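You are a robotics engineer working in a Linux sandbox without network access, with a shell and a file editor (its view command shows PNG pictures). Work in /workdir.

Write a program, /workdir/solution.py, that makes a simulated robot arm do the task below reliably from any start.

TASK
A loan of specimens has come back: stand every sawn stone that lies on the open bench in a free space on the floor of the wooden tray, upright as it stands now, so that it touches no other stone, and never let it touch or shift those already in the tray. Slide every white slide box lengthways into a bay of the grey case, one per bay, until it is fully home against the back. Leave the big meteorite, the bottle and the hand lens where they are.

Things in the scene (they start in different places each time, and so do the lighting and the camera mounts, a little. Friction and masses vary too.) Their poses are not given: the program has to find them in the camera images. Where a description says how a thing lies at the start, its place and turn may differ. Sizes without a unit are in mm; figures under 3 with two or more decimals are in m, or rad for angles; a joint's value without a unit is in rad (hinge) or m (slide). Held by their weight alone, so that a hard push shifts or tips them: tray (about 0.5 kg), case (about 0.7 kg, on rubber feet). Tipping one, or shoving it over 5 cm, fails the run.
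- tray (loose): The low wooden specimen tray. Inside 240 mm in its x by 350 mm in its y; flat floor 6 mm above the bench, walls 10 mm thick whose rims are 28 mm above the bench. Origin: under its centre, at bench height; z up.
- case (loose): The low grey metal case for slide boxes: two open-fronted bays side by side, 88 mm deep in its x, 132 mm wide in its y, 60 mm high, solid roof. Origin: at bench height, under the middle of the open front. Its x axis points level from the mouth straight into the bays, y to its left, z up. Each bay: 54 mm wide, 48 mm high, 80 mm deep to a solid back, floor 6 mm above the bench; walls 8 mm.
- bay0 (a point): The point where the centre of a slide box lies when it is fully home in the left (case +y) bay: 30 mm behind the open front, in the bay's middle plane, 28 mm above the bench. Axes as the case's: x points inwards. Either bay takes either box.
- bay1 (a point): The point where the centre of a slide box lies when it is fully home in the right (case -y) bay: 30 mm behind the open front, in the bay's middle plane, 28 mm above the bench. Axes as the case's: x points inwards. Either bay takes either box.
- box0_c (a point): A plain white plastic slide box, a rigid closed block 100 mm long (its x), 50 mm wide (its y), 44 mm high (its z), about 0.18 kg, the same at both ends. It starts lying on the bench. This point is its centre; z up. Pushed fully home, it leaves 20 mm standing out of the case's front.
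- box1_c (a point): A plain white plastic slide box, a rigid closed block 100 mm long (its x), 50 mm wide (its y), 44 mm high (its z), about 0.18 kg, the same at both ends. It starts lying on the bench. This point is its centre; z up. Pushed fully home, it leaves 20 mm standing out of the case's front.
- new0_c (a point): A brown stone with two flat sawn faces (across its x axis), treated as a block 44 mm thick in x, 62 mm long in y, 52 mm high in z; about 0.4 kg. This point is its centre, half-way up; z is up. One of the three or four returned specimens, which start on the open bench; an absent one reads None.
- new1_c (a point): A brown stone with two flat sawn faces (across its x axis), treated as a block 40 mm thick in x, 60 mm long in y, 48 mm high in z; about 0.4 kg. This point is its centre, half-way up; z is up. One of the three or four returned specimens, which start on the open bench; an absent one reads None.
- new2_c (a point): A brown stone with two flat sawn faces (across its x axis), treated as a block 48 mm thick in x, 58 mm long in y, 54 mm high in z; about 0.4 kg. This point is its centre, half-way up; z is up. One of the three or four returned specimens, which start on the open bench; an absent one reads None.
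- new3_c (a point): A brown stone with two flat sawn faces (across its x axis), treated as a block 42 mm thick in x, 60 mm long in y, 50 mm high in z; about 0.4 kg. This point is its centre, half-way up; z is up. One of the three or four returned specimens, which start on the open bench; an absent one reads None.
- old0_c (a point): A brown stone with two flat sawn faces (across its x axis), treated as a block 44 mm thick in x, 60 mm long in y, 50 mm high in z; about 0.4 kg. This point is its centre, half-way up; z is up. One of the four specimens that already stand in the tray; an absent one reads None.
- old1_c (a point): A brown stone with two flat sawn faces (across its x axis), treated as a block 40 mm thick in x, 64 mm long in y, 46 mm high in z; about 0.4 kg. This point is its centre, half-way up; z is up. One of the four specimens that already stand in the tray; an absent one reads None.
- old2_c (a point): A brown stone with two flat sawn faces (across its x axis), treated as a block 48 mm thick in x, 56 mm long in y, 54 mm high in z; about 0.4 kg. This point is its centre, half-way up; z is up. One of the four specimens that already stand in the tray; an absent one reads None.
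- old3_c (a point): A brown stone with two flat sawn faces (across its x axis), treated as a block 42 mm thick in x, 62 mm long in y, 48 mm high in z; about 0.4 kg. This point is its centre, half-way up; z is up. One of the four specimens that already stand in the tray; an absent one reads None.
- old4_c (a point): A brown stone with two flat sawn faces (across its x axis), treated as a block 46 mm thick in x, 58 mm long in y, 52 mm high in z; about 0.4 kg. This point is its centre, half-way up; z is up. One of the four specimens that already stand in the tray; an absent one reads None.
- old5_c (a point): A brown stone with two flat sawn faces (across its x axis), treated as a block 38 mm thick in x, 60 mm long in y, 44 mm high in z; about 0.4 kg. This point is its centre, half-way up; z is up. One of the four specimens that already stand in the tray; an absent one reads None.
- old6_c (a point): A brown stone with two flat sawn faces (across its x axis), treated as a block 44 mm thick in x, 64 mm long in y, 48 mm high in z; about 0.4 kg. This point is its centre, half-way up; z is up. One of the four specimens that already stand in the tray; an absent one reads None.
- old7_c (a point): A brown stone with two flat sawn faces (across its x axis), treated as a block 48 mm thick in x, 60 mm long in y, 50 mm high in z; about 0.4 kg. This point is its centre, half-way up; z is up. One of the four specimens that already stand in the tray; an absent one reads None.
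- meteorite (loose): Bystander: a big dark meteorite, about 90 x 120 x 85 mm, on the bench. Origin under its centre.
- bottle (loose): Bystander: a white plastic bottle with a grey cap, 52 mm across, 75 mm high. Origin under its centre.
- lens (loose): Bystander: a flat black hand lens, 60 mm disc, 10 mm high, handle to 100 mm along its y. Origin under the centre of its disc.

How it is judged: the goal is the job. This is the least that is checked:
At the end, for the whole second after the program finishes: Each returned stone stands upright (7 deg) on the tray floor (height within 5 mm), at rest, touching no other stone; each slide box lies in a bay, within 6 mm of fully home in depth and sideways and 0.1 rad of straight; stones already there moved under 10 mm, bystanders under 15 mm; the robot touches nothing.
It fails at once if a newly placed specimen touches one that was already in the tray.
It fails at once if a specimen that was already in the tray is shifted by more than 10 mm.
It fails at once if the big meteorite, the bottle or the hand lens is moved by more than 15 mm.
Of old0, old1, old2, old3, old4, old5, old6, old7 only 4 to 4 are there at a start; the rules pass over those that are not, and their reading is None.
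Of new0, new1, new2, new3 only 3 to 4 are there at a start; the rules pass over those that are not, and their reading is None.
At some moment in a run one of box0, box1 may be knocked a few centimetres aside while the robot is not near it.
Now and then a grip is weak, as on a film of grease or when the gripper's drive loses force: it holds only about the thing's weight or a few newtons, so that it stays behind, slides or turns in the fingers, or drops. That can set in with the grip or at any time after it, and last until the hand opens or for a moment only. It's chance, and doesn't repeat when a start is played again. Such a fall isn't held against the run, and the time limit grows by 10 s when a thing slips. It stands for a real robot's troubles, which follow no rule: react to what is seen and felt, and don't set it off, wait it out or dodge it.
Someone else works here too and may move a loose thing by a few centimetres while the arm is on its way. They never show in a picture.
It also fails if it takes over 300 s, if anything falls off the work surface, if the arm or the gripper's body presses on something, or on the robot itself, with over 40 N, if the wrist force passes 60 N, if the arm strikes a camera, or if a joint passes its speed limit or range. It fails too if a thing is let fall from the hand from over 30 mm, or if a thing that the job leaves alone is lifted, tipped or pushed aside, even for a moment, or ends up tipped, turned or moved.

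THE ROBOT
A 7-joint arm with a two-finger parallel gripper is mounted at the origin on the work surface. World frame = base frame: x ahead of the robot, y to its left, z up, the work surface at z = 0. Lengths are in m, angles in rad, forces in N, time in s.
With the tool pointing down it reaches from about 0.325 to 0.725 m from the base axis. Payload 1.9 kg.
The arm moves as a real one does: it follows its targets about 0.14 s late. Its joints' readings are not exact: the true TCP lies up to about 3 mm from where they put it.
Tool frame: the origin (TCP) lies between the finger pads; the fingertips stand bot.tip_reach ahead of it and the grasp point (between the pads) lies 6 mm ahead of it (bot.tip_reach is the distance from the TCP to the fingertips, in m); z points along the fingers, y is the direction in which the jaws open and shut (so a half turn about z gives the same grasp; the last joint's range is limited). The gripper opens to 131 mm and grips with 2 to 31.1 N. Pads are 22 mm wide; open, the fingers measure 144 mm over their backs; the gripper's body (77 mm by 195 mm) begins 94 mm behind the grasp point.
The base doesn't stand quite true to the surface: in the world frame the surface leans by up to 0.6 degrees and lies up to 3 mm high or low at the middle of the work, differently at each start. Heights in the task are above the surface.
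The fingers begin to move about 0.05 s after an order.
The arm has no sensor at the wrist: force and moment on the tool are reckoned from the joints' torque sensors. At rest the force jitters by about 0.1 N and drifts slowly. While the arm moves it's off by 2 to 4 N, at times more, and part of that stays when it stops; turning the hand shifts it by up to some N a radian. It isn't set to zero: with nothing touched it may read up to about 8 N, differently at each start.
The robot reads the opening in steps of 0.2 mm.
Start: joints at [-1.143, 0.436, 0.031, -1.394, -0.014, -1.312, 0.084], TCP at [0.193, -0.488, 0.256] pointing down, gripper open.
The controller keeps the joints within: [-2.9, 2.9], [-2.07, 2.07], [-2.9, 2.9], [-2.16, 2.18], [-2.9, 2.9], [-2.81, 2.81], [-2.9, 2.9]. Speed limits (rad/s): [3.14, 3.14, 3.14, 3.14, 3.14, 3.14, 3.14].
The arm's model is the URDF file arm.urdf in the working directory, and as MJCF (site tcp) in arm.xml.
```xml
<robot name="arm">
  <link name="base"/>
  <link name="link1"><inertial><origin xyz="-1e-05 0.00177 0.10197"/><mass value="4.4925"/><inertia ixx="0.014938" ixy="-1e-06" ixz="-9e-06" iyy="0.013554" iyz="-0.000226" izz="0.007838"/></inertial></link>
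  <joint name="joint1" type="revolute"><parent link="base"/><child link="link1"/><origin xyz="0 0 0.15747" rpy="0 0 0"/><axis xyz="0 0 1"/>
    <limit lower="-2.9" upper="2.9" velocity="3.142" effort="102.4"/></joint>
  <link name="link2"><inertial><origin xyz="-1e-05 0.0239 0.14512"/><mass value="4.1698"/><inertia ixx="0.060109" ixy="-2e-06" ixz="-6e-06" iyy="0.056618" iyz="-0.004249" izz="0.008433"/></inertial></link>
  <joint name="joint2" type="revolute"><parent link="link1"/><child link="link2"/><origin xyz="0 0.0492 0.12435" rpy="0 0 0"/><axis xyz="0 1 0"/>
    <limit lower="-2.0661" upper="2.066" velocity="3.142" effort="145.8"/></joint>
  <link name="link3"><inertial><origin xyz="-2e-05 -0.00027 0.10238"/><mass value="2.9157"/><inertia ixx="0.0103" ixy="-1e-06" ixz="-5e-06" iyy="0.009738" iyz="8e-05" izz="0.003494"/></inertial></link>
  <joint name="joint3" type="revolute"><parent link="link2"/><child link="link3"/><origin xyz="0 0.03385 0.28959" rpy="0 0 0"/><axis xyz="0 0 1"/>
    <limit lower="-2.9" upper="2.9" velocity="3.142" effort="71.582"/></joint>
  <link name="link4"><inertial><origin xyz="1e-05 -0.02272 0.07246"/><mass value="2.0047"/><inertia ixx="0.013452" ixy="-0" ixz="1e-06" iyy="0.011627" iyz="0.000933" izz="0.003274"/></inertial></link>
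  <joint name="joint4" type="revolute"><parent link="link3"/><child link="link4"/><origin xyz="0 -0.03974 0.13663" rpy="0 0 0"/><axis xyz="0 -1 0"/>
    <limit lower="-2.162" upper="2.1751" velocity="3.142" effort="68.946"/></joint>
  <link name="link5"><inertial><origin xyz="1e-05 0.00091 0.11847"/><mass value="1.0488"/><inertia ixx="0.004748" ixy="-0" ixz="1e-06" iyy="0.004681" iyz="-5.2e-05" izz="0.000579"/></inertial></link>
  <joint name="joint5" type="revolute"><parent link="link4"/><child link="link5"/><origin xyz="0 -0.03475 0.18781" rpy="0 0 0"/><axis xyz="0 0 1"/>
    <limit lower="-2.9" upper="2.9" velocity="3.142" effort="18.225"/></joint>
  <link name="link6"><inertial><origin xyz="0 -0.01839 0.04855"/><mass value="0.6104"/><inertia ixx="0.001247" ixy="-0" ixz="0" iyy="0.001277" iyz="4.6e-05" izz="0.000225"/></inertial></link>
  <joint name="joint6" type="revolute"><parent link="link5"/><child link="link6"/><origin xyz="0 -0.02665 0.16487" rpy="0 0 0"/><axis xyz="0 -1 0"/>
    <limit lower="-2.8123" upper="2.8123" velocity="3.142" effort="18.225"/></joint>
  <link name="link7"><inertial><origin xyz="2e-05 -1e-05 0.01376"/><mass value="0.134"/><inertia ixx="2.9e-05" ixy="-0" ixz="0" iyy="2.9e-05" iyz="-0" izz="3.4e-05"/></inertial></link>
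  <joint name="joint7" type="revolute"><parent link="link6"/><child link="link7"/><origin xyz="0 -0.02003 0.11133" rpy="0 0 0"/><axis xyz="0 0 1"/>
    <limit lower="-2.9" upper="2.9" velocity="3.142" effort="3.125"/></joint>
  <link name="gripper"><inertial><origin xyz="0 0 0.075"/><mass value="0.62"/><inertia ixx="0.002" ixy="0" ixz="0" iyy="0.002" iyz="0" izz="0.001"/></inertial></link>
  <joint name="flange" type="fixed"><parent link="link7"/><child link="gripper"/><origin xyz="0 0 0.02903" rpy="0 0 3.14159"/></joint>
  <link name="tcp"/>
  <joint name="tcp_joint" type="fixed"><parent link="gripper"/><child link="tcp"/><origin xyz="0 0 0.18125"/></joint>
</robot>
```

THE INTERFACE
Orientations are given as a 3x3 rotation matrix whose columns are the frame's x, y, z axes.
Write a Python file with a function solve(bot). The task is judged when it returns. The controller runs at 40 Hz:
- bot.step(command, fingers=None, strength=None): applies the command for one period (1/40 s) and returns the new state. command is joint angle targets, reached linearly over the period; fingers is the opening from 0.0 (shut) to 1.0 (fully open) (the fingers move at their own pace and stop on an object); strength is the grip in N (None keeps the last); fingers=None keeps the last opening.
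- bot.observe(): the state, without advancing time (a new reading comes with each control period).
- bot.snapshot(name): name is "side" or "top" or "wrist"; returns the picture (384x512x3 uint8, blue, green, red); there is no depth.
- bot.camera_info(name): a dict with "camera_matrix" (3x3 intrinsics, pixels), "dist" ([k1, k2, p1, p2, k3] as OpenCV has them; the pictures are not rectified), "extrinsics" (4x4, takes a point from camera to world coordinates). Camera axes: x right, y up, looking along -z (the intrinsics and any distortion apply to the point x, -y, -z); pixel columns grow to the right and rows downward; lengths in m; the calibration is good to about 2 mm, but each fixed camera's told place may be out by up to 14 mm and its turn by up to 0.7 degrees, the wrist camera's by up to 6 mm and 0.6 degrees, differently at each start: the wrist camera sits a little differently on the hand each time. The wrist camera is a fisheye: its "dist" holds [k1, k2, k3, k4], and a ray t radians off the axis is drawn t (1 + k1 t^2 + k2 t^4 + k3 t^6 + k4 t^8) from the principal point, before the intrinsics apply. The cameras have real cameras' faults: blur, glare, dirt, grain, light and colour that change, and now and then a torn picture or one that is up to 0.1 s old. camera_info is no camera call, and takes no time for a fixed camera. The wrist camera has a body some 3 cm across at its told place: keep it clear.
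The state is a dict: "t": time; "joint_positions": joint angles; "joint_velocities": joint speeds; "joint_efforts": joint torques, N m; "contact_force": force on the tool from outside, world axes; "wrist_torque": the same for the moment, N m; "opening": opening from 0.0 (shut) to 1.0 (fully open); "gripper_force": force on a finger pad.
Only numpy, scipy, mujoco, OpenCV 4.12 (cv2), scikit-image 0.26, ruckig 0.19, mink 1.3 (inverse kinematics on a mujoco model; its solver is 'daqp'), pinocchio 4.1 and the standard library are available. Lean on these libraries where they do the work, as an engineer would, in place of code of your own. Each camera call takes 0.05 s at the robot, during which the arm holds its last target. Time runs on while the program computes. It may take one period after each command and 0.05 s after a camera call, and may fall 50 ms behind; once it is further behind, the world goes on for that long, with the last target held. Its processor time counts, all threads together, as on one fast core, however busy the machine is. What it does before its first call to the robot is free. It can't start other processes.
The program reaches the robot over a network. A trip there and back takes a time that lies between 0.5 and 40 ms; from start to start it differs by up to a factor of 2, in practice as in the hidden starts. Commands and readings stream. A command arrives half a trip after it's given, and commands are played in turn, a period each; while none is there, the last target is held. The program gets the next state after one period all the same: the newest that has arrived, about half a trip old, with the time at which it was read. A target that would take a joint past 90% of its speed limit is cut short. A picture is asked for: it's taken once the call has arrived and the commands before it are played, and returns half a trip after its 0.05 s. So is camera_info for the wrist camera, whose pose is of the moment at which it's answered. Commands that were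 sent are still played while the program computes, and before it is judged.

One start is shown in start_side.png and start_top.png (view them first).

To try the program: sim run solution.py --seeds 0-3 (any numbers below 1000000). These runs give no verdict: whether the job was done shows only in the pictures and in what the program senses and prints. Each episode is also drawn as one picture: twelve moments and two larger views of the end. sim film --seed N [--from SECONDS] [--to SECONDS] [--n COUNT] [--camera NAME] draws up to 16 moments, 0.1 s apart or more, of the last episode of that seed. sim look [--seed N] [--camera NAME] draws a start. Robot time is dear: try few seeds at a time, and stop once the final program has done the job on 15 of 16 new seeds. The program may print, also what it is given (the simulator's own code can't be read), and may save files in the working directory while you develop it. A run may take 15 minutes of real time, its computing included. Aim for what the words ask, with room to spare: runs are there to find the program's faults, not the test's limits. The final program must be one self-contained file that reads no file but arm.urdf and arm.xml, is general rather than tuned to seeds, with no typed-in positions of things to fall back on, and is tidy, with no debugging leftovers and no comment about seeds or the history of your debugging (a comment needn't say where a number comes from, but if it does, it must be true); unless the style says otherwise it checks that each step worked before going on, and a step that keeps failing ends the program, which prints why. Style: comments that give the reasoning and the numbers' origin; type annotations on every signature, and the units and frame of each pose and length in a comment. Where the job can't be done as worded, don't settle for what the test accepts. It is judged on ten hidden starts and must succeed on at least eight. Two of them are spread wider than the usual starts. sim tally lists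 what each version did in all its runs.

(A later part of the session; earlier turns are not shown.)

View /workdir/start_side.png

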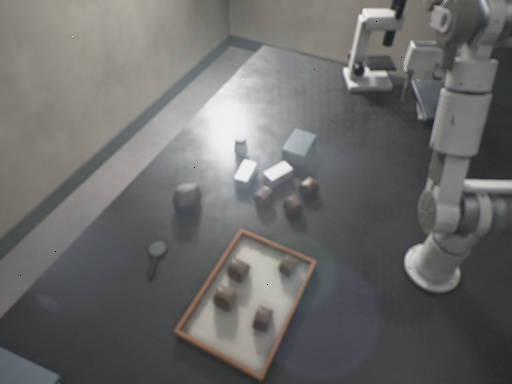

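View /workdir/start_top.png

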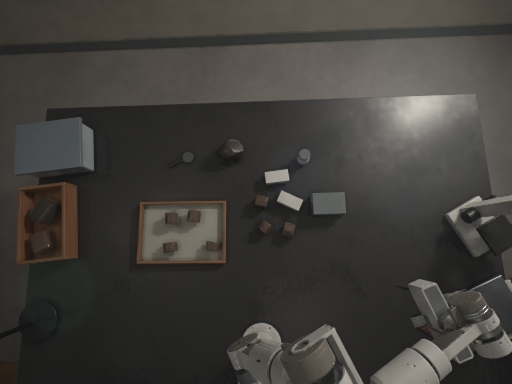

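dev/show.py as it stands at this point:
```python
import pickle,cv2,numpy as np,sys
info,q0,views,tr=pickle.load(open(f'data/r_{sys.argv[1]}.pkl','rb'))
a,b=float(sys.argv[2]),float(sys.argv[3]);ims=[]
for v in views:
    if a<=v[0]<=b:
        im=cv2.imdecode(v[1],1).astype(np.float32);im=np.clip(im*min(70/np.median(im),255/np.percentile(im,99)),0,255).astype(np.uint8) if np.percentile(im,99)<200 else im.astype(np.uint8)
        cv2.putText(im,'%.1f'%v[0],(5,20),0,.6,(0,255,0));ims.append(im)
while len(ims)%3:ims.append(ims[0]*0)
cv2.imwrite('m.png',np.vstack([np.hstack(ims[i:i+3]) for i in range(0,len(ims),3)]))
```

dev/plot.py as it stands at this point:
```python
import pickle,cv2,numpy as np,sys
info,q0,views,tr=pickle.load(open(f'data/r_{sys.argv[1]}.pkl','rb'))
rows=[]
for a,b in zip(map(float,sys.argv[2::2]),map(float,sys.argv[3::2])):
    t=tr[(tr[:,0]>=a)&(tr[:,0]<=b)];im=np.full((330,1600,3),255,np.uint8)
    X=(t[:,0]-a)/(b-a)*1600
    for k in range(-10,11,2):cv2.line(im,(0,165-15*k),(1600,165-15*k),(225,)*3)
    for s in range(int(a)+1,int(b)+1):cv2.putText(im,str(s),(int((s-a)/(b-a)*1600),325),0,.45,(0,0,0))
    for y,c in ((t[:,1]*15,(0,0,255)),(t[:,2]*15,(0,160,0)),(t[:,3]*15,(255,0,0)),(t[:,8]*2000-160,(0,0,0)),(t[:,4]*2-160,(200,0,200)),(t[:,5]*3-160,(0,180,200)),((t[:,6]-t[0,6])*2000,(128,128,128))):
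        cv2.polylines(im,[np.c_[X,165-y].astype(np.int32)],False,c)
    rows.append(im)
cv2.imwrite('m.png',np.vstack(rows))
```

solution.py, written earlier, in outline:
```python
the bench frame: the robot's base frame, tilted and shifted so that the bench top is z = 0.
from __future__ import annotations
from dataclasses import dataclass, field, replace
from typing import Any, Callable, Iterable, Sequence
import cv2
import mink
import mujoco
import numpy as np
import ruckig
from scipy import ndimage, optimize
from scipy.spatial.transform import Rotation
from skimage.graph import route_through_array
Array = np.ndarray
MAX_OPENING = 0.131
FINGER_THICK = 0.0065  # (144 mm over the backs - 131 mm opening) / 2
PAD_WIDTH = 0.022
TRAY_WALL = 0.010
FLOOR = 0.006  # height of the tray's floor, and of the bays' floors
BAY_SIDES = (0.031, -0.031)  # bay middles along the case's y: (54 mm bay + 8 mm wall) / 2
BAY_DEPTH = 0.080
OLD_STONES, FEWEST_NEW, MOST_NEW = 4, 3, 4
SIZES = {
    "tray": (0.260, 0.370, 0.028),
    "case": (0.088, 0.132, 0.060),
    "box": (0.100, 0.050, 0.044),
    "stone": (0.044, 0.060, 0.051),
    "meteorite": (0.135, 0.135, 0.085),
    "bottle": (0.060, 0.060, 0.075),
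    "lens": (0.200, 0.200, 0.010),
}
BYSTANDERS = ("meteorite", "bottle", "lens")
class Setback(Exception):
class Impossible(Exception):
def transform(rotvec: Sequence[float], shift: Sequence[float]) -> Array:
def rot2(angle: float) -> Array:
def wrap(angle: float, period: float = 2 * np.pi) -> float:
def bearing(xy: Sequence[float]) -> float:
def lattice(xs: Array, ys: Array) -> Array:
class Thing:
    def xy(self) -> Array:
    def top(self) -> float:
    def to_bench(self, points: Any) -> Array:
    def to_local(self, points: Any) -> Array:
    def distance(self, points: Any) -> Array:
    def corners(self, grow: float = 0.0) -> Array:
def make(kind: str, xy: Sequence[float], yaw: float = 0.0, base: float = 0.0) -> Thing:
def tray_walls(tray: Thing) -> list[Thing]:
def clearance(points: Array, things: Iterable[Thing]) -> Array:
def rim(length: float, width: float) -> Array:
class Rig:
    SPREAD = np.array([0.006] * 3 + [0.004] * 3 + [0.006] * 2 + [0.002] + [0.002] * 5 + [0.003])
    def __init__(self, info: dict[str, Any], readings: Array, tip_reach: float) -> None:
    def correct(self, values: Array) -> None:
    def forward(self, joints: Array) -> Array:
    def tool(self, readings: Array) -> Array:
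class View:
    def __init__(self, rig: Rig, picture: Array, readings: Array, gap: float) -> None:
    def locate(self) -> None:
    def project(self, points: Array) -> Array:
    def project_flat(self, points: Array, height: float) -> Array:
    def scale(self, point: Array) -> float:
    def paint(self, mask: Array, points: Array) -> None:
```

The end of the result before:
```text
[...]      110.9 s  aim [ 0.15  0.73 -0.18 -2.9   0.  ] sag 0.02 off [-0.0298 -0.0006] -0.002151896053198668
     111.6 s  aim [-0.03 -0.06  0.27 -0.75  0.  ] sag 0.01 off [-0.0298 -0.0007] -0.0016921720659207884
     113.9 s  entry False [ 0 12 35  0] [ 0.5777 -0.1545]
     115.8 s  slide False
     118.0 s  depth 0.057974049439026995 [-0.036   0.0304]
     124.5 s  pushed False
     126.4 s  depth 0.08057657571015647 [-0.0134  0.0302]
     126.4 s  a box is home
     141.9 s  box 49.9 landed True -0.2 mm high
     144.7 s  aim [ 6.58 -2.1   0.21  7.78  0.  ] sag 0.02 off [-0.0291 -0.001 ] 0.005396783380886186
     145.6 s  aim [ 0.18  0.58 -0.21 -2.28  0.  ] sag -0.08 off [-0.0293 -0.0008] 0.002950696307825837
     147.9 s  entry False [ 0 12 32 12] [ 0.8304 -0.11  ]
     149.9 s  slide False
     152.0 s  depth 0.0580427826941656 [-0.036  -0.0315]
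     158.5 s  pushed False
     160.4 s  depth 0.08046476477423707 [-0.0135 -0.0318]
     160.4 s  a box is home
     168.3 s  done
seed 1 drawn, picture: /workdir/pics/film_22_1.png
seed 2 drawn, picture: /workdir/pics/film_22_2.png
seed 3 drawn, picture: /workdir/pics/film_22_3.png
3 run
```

```bash
cd /workdir; python dev/show.py 404970 80 122; cp m.png m2.png; python dev/plot.py 414498 40 50 62 76; cp m.png m3.png; python dev/show.py 411200 37 134
```

View /workdir/m2.png

View /workdir/m.png

View /workdir/m3.png

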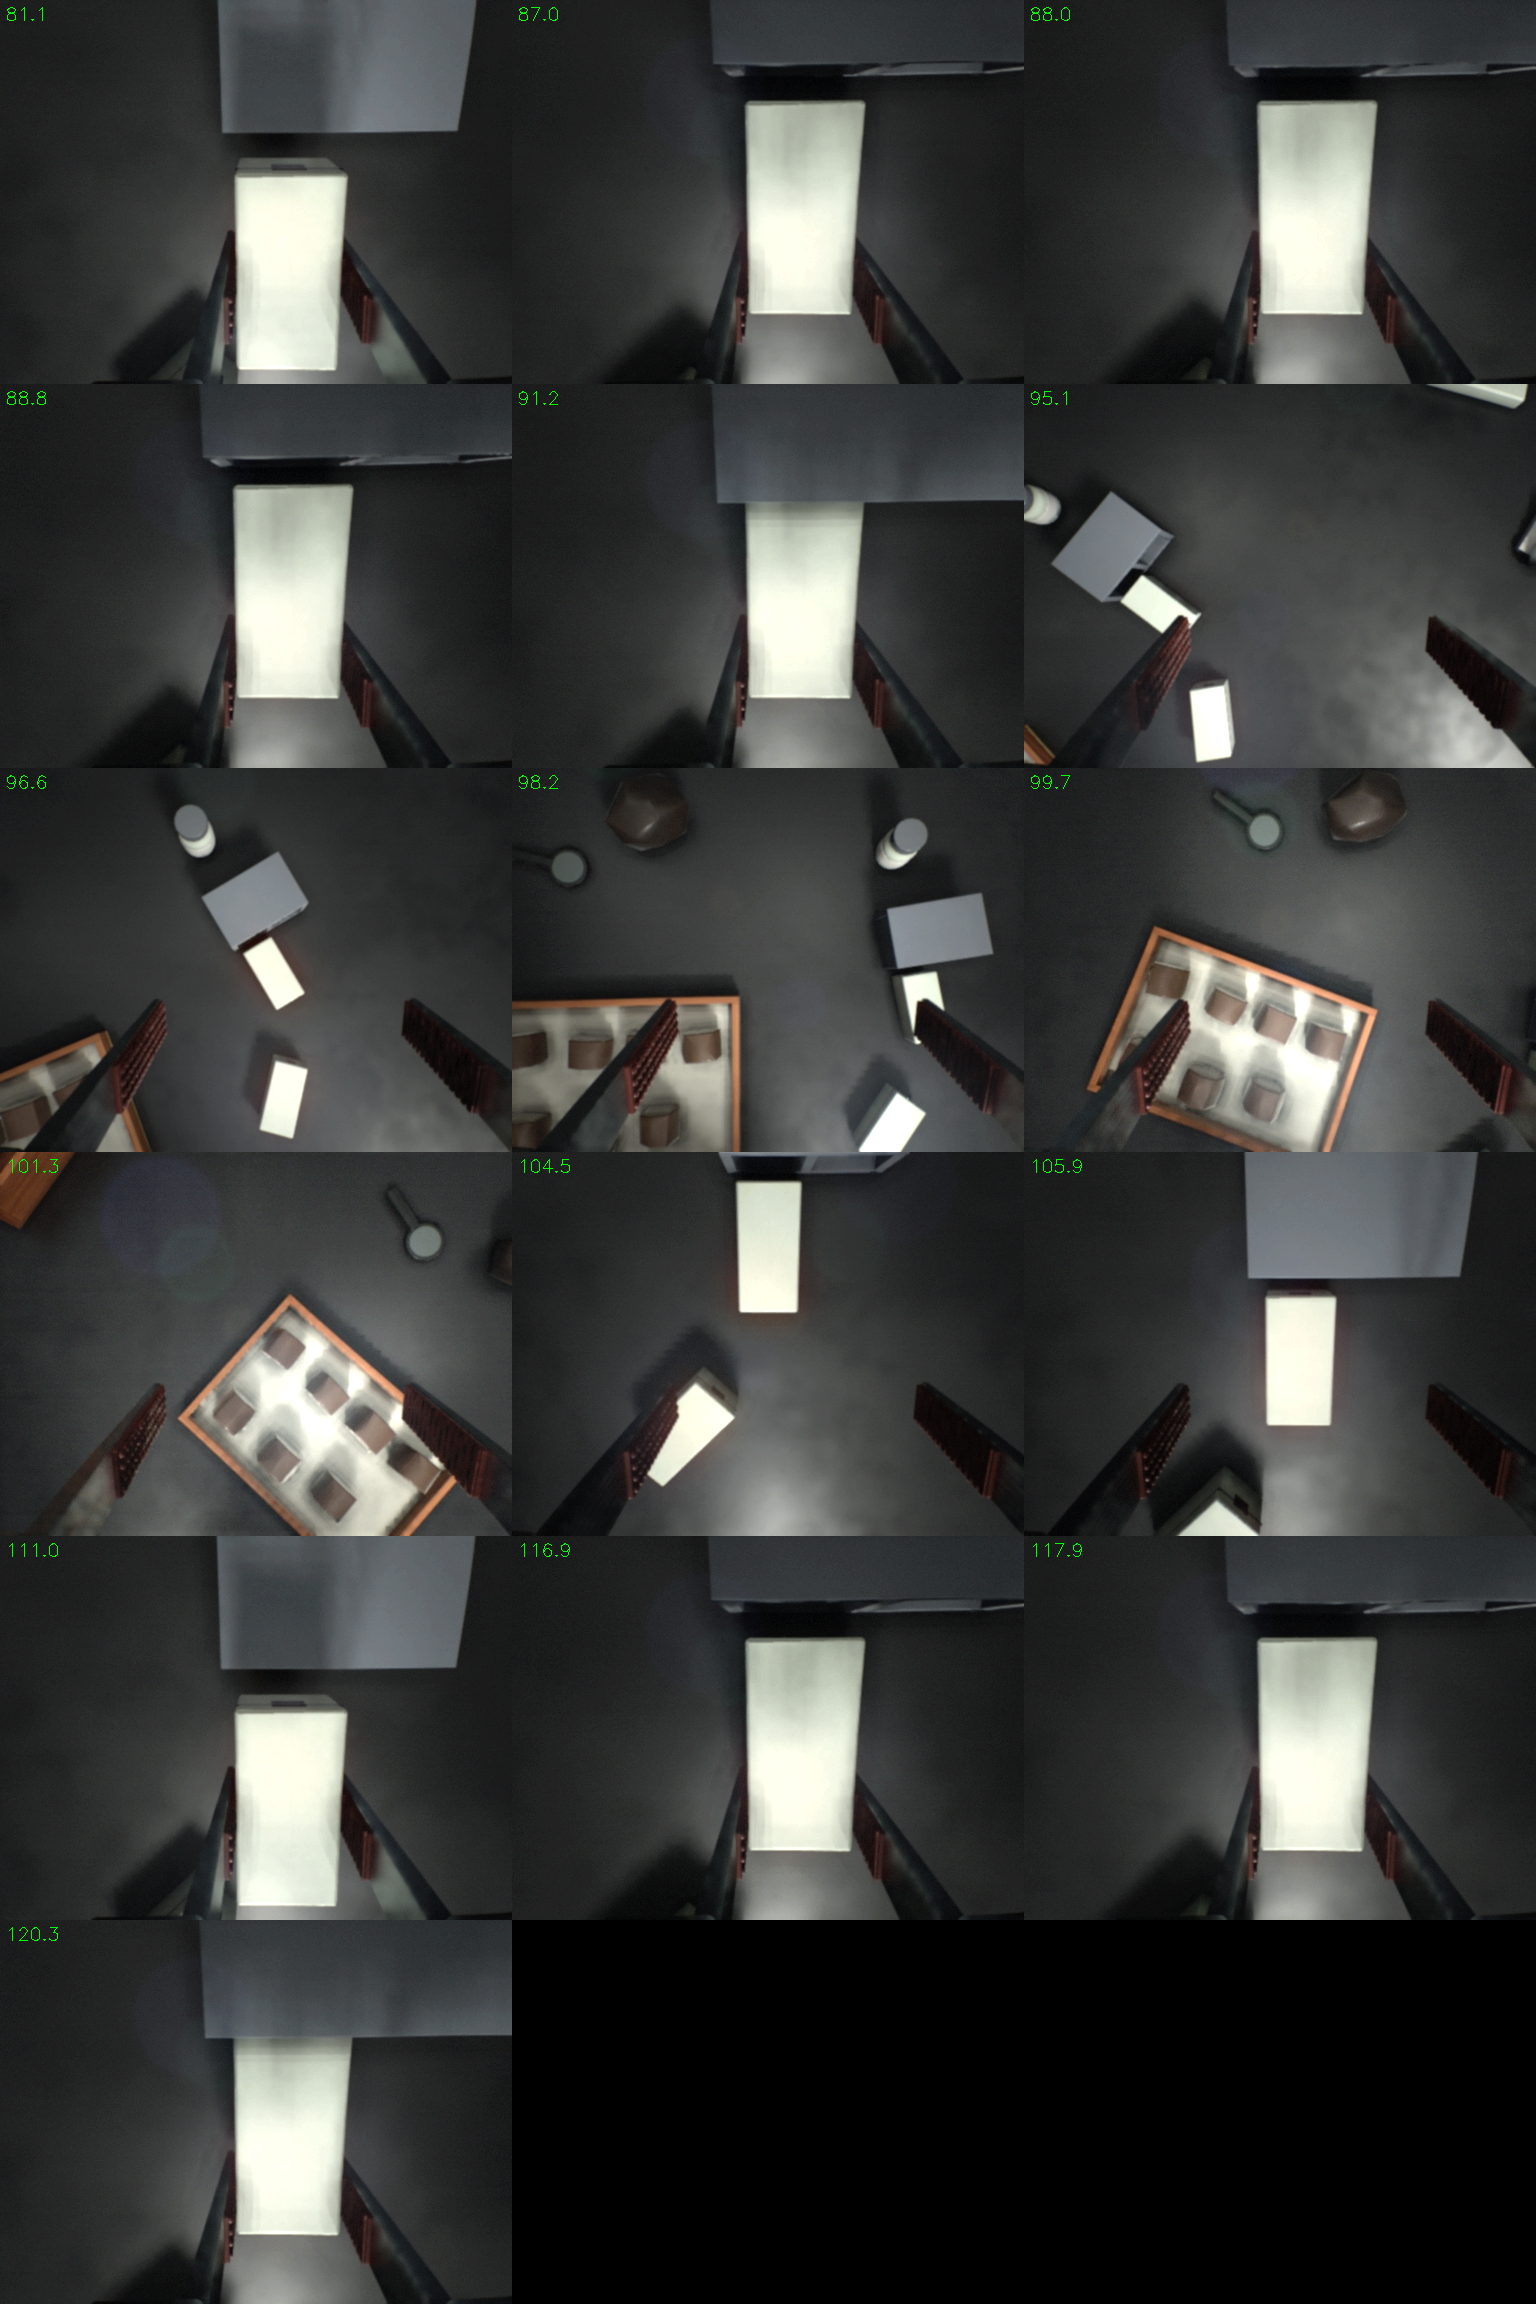

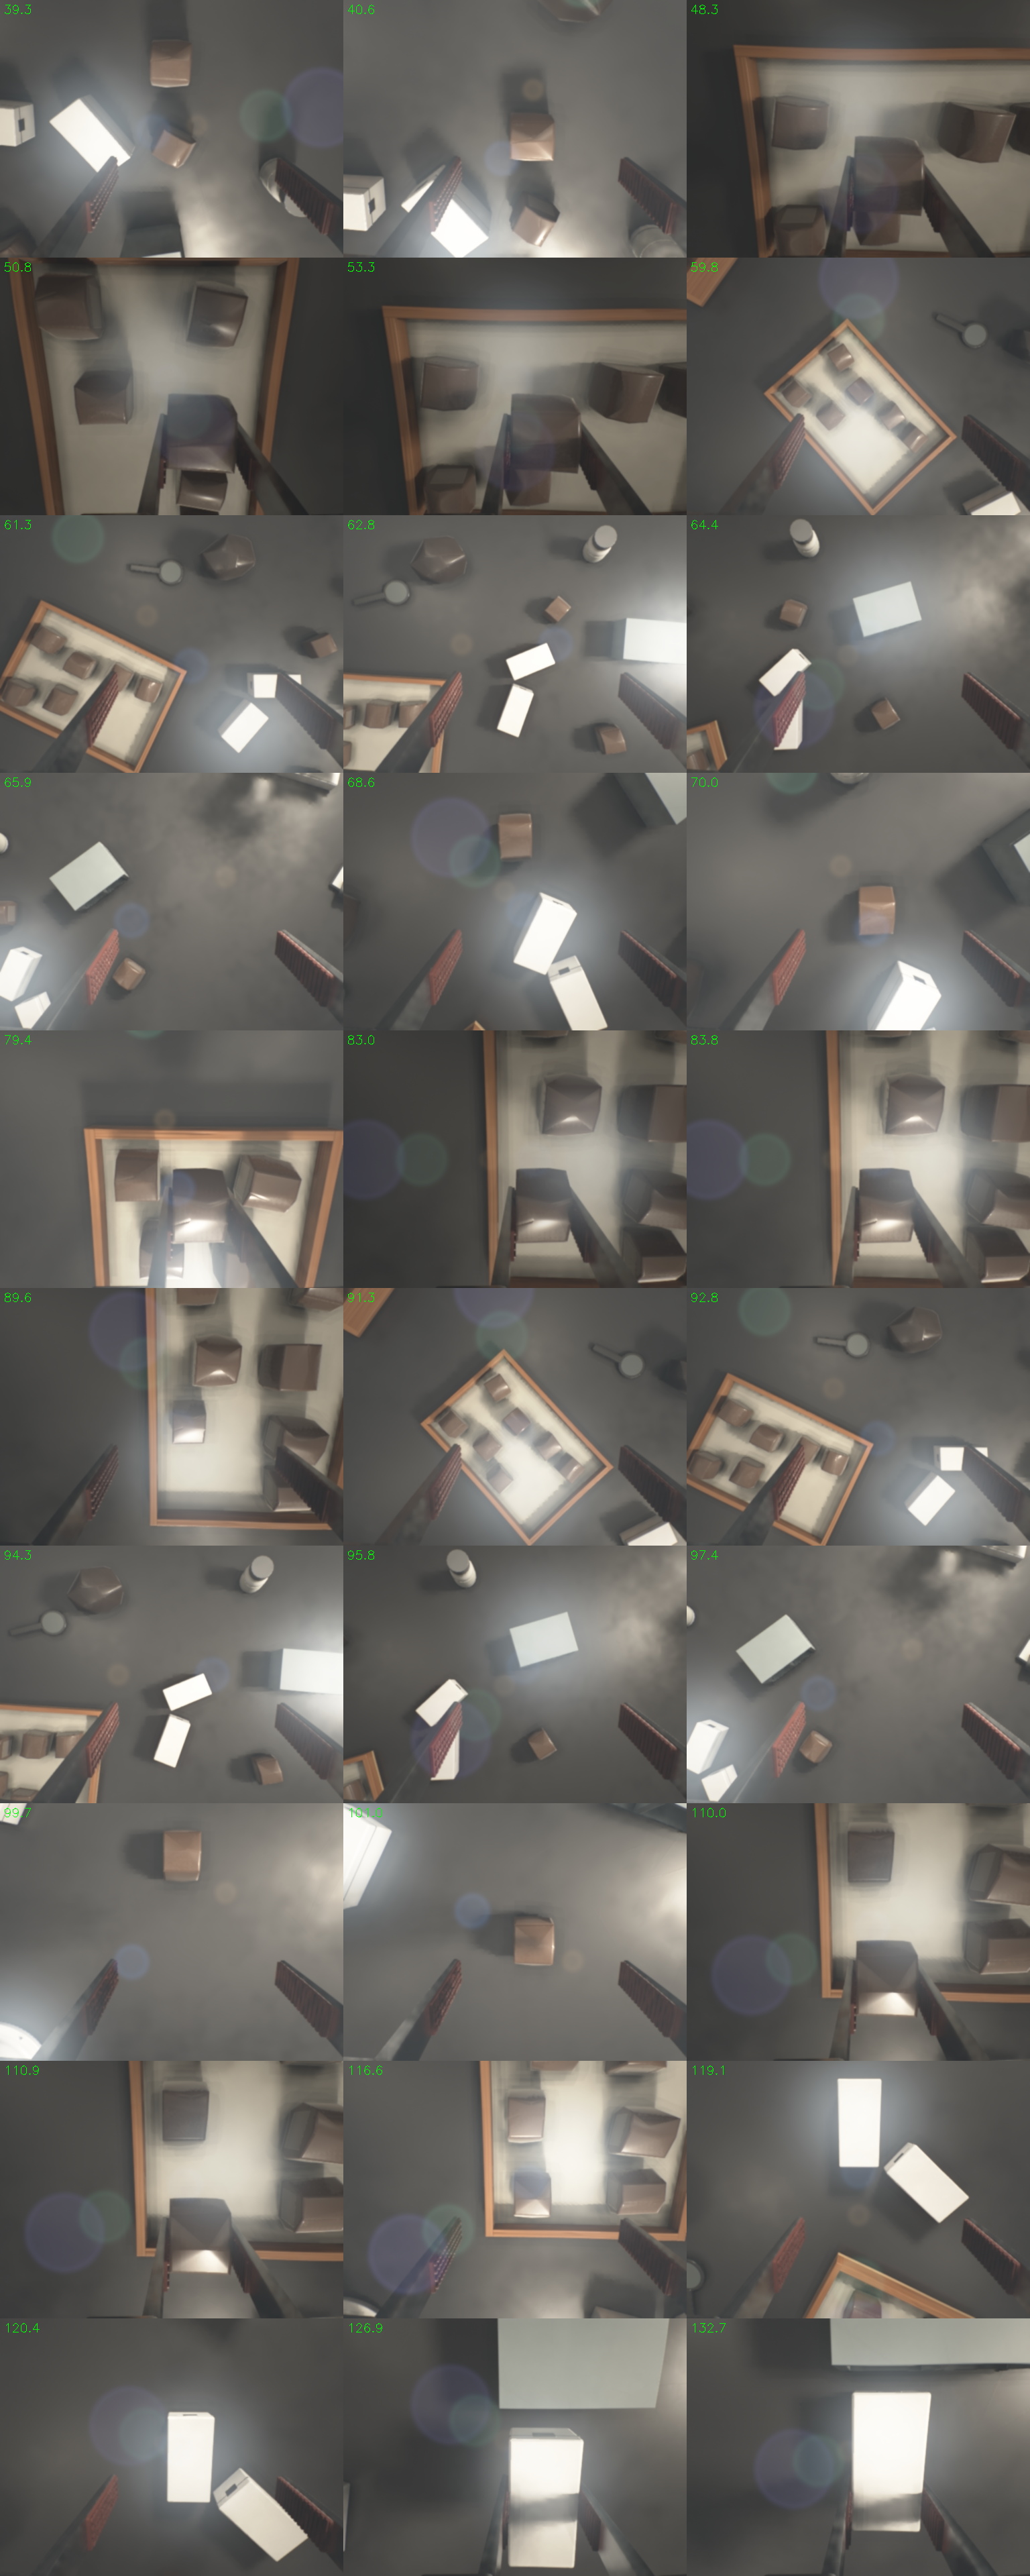

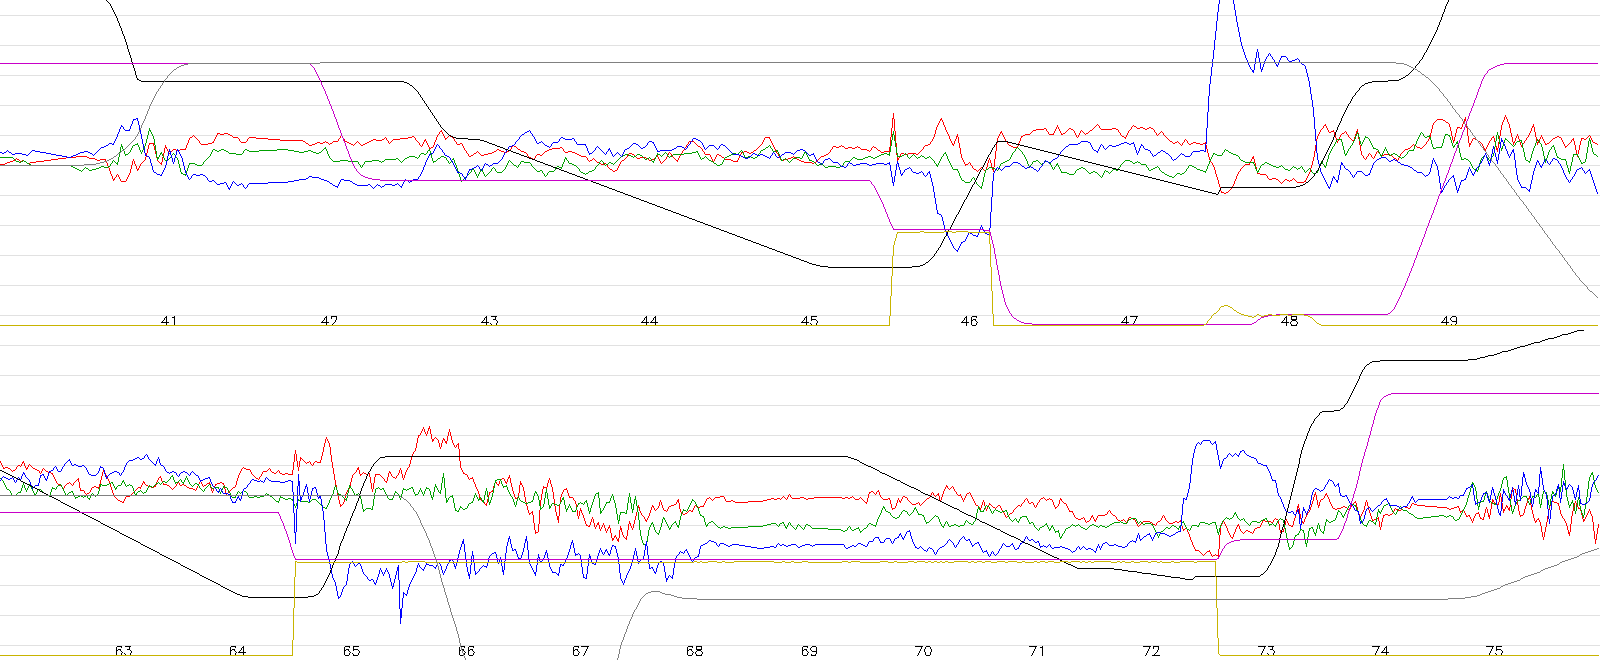

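```bash
cd /workdir; cat > dev/t5.py <<'E'
import sys,pickle;sys.path.insert(0,'.')
from solution import *
np.set_printoptions(precision=2,suppress=True,linewidth=200)
info,q0,views,tr=pickle.load(open('data/r_411200.pkl','rb'));rig=Rig(info,q0,.017)
for t,p,r,o,c in views:
    if 118<t<133:
        rig.correct(c);v=View(rig,cv2.imdecode(p,1).astype(np.float32),r,o)
        for k in (make('case',(0.5788, -0.3288), -0.1297),make('box',(0.4753, -0.2833), -0.1317)):
          m=fit_block(k,[v],[],.15);k.pose=m.pose;e=measure_edges(v,k,.003,v.valid,.15);er=e.errors(k.pose,k.top,.4)
          print(round(t,1),k.kind,m.pose*1000,[er[e.sides==s][::3] for s in range(4)])
m=rig.model;cfg=mink.Configuration(m);ta=mink.FrameTask('tcp','site',1.0,.5)
for cost in (1,1e-3):
  po=mink.PostureTask(m,np.array([0,0,cost,0,0,0,0]));po.set_target(np.zeros(7));cfg.update(np.array([0,.5,0.0,-1.6,0,-1,0]))
  for r in np.arange(.4,.31,-.01):
    T=np.diag([1.,-1,-1,1]);T[:3,3]=r,0,.03;ta.set_target(mink.SE3.from_matrix(T))
    for i in range(100):cfg.integrate_inplace(mink.solve_ik(cfg,[ta,po],1.0,'daqp',damping=1e-5),1.0)
    print(cost,round(r,3),ta.compute_error(cfg)*1000,cfg.q)
E
python dev/t5.py
```

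```text
119.1 case [ 578.8 -328.8 -129.7] [array([], dtype=float64), array([], dtype=float64), array([], dtype=float64), array([], dtype=float64)]
119.1 box [ 475.3 -283.3 -131.7] [array([], dtype=float64), array([], dtype=float64), array([], dtype=float64), array([], dtype=float64)]
120.4 case [ 578.8 -328.8 -129.7] [array([], dtype=float64), array([], dtype=float64), array([], dtype=float64), array([], dtype=float64)]
120.4 box [ 475.3 -283.3 -131.7] [array([], dtype=float64), array([], dtype=float64), array([], dtype=float64), array([], dtype=float64)]
126.9 case [ 579.04 -328.7  -127.78] [array([], dtype=float64), array([-0.25, -0.21, -0.15, -0.05, -0.07, -0.05, -0.07]), array([-0.11,  0.02, -0.03, -0.01, -0.03,  0.04,  0.08,  0.13,  0.13,  0.05, -0.01,  0.  , -0.09, -0.18]), array([-1.7 , -1.74, -1.81, -1.8 , -1.7 , -1.69, -1.6 ])]
126.9 box [ 482.92 -284.56 -147.17] [array([ 0.36, -0.49, -1.33]), array([-0.96,  1.53, -0.01, -0.3 ,  0.13]), array([-1.66, -5.68]), array([], dtype=float64)]
132.7 case [ 578.81 -328.71 -128.62] [array([], dtype=float64), array([-0.05,  0.02]), array([-0.15, -0.18,  0.24,  0.39,  0.55, -0.33, -0.29, -0.02,  0.08,  0.11, -0.03]), array([], dtype=float64)]
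132.7 box [ 475.33 -283.15 -131.93] [array([-0.08, -0.3 ,  0.05,  0.03, -0.02]), array([-2.47, -2.53, -2.61, -2.6 , -3.02]), array([-2.96, -3.17, -3.15, -3.08]), array([ 0.01,  0.06, -0.03, -0.1 , -0.2 ])]
1 0.4 [0. 0. 0. 0. 0. 0.] [ 0.1   0.52 -0.   -2.07  0.   -0.55  0.1 ]
1 0.39 [-0. -0. -0.  0.  0.  0.] [ 0.1   0.51  0.   -2.1   0.   -0.54  0.1 ]
1 0.38 [0. 0. 0. 0. 0. 0.] [ 0.1   0.49 -0.   -2.13  0.   -0.52  0.1 ]
1 0.37 [ 0. -0. -0.  0.  0.  0.] [ 0.1   0.48  0.   -2.15  0.   -0.51  0.1 ]
1 0.36 [-4.94  0.    0.96 -1.8   6.53  0.  ] [ 0.1   0.47 -0.   -2.16  0.01 -0.51  0.1 ]
1 0.35 [-11.54   0.     2.33  -4.13  15.2    0.  ] [ 0.1   0.47 -0.   -2.16  0.01 -0.52  0.09]
1 0.34 [-18.16   0.01   3.78  -6.36  23.82   0.  ] [ 0.1   0.47 -0.   -2.16  0.02 -0.54  0.08]
1 0.33 [-24.78   0.02   5.34  -8.51  32.41   0.  ] [ 0.1   0.46 -0.   -2.16  0.02 -0.55  0.08]
1 0.32 [-31.42   0.04   7.01 -10.58  40.96   0.  ] [ 0.1   0.46 -0.   -2.16  0.03 -0.56  0.07]
1 0.31 [-38.07   0.05   8.78 -12.57  49.47   0.  ] [ 0.1   0.45 -0.   -2.16  0.03 -0.57  0.06]
0.001 0.4 [-0. -0.  0. -0.  0.  0.] [ 0.1   0.52 -0.   -2.06  0.   -0.56  0.09]
0.001 0.39 [-0. -0. -0. -0.  0.  0.] [ 0.1   0.51 -0.   -2.1   0.   -0.54  0.1 ]
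0.001 0.38 [-0. -0. -0. -0.  0.  0.] [ 0.1   0.49 -0.   -2.12  0.   -0.52  0.1 ]
0.001 0.37 [-0. -0. -0. -0.  0.  0.] [ 0.1   0.48 -0.   -2.15  0.   -0.51  0.1 ]
0.001 0.36 [-0.  0.  0. -0.  0. -0.] [ 0.16  0.48 -0.07 -2.16  0.07 -0.5   0.04]
0.001 0.35 [-0.  0.  0. -0.  0.  0.] [ 0.24  0.5  -0.16 -2.16  0.16 -0.49 -0.05]
0.001 0.34 [-0.  0.  0. -0.  0.  0.] [ 0.31  0.51 -0.25 -2.16  0.26 -0.49 -0.14]
0.001 0.33 [-0.  0.  0. -0.  0.  0.] [ 0.38  0.53 -0.34 -2.16  0.36 -0.5  -0.23]
0.001 0.32 [-0.  0.  0. -0.  0. -0.] [ 0.45  0.56 -0.43 -2.16  0.47 -0.51 -0.34]
0.001 0.31 [-0.01  0.    0.   -0.    0.01 -0.  ] [ 0.52  0.59 -0.53 -2.16  0.59 -0.53 -0.45]
```

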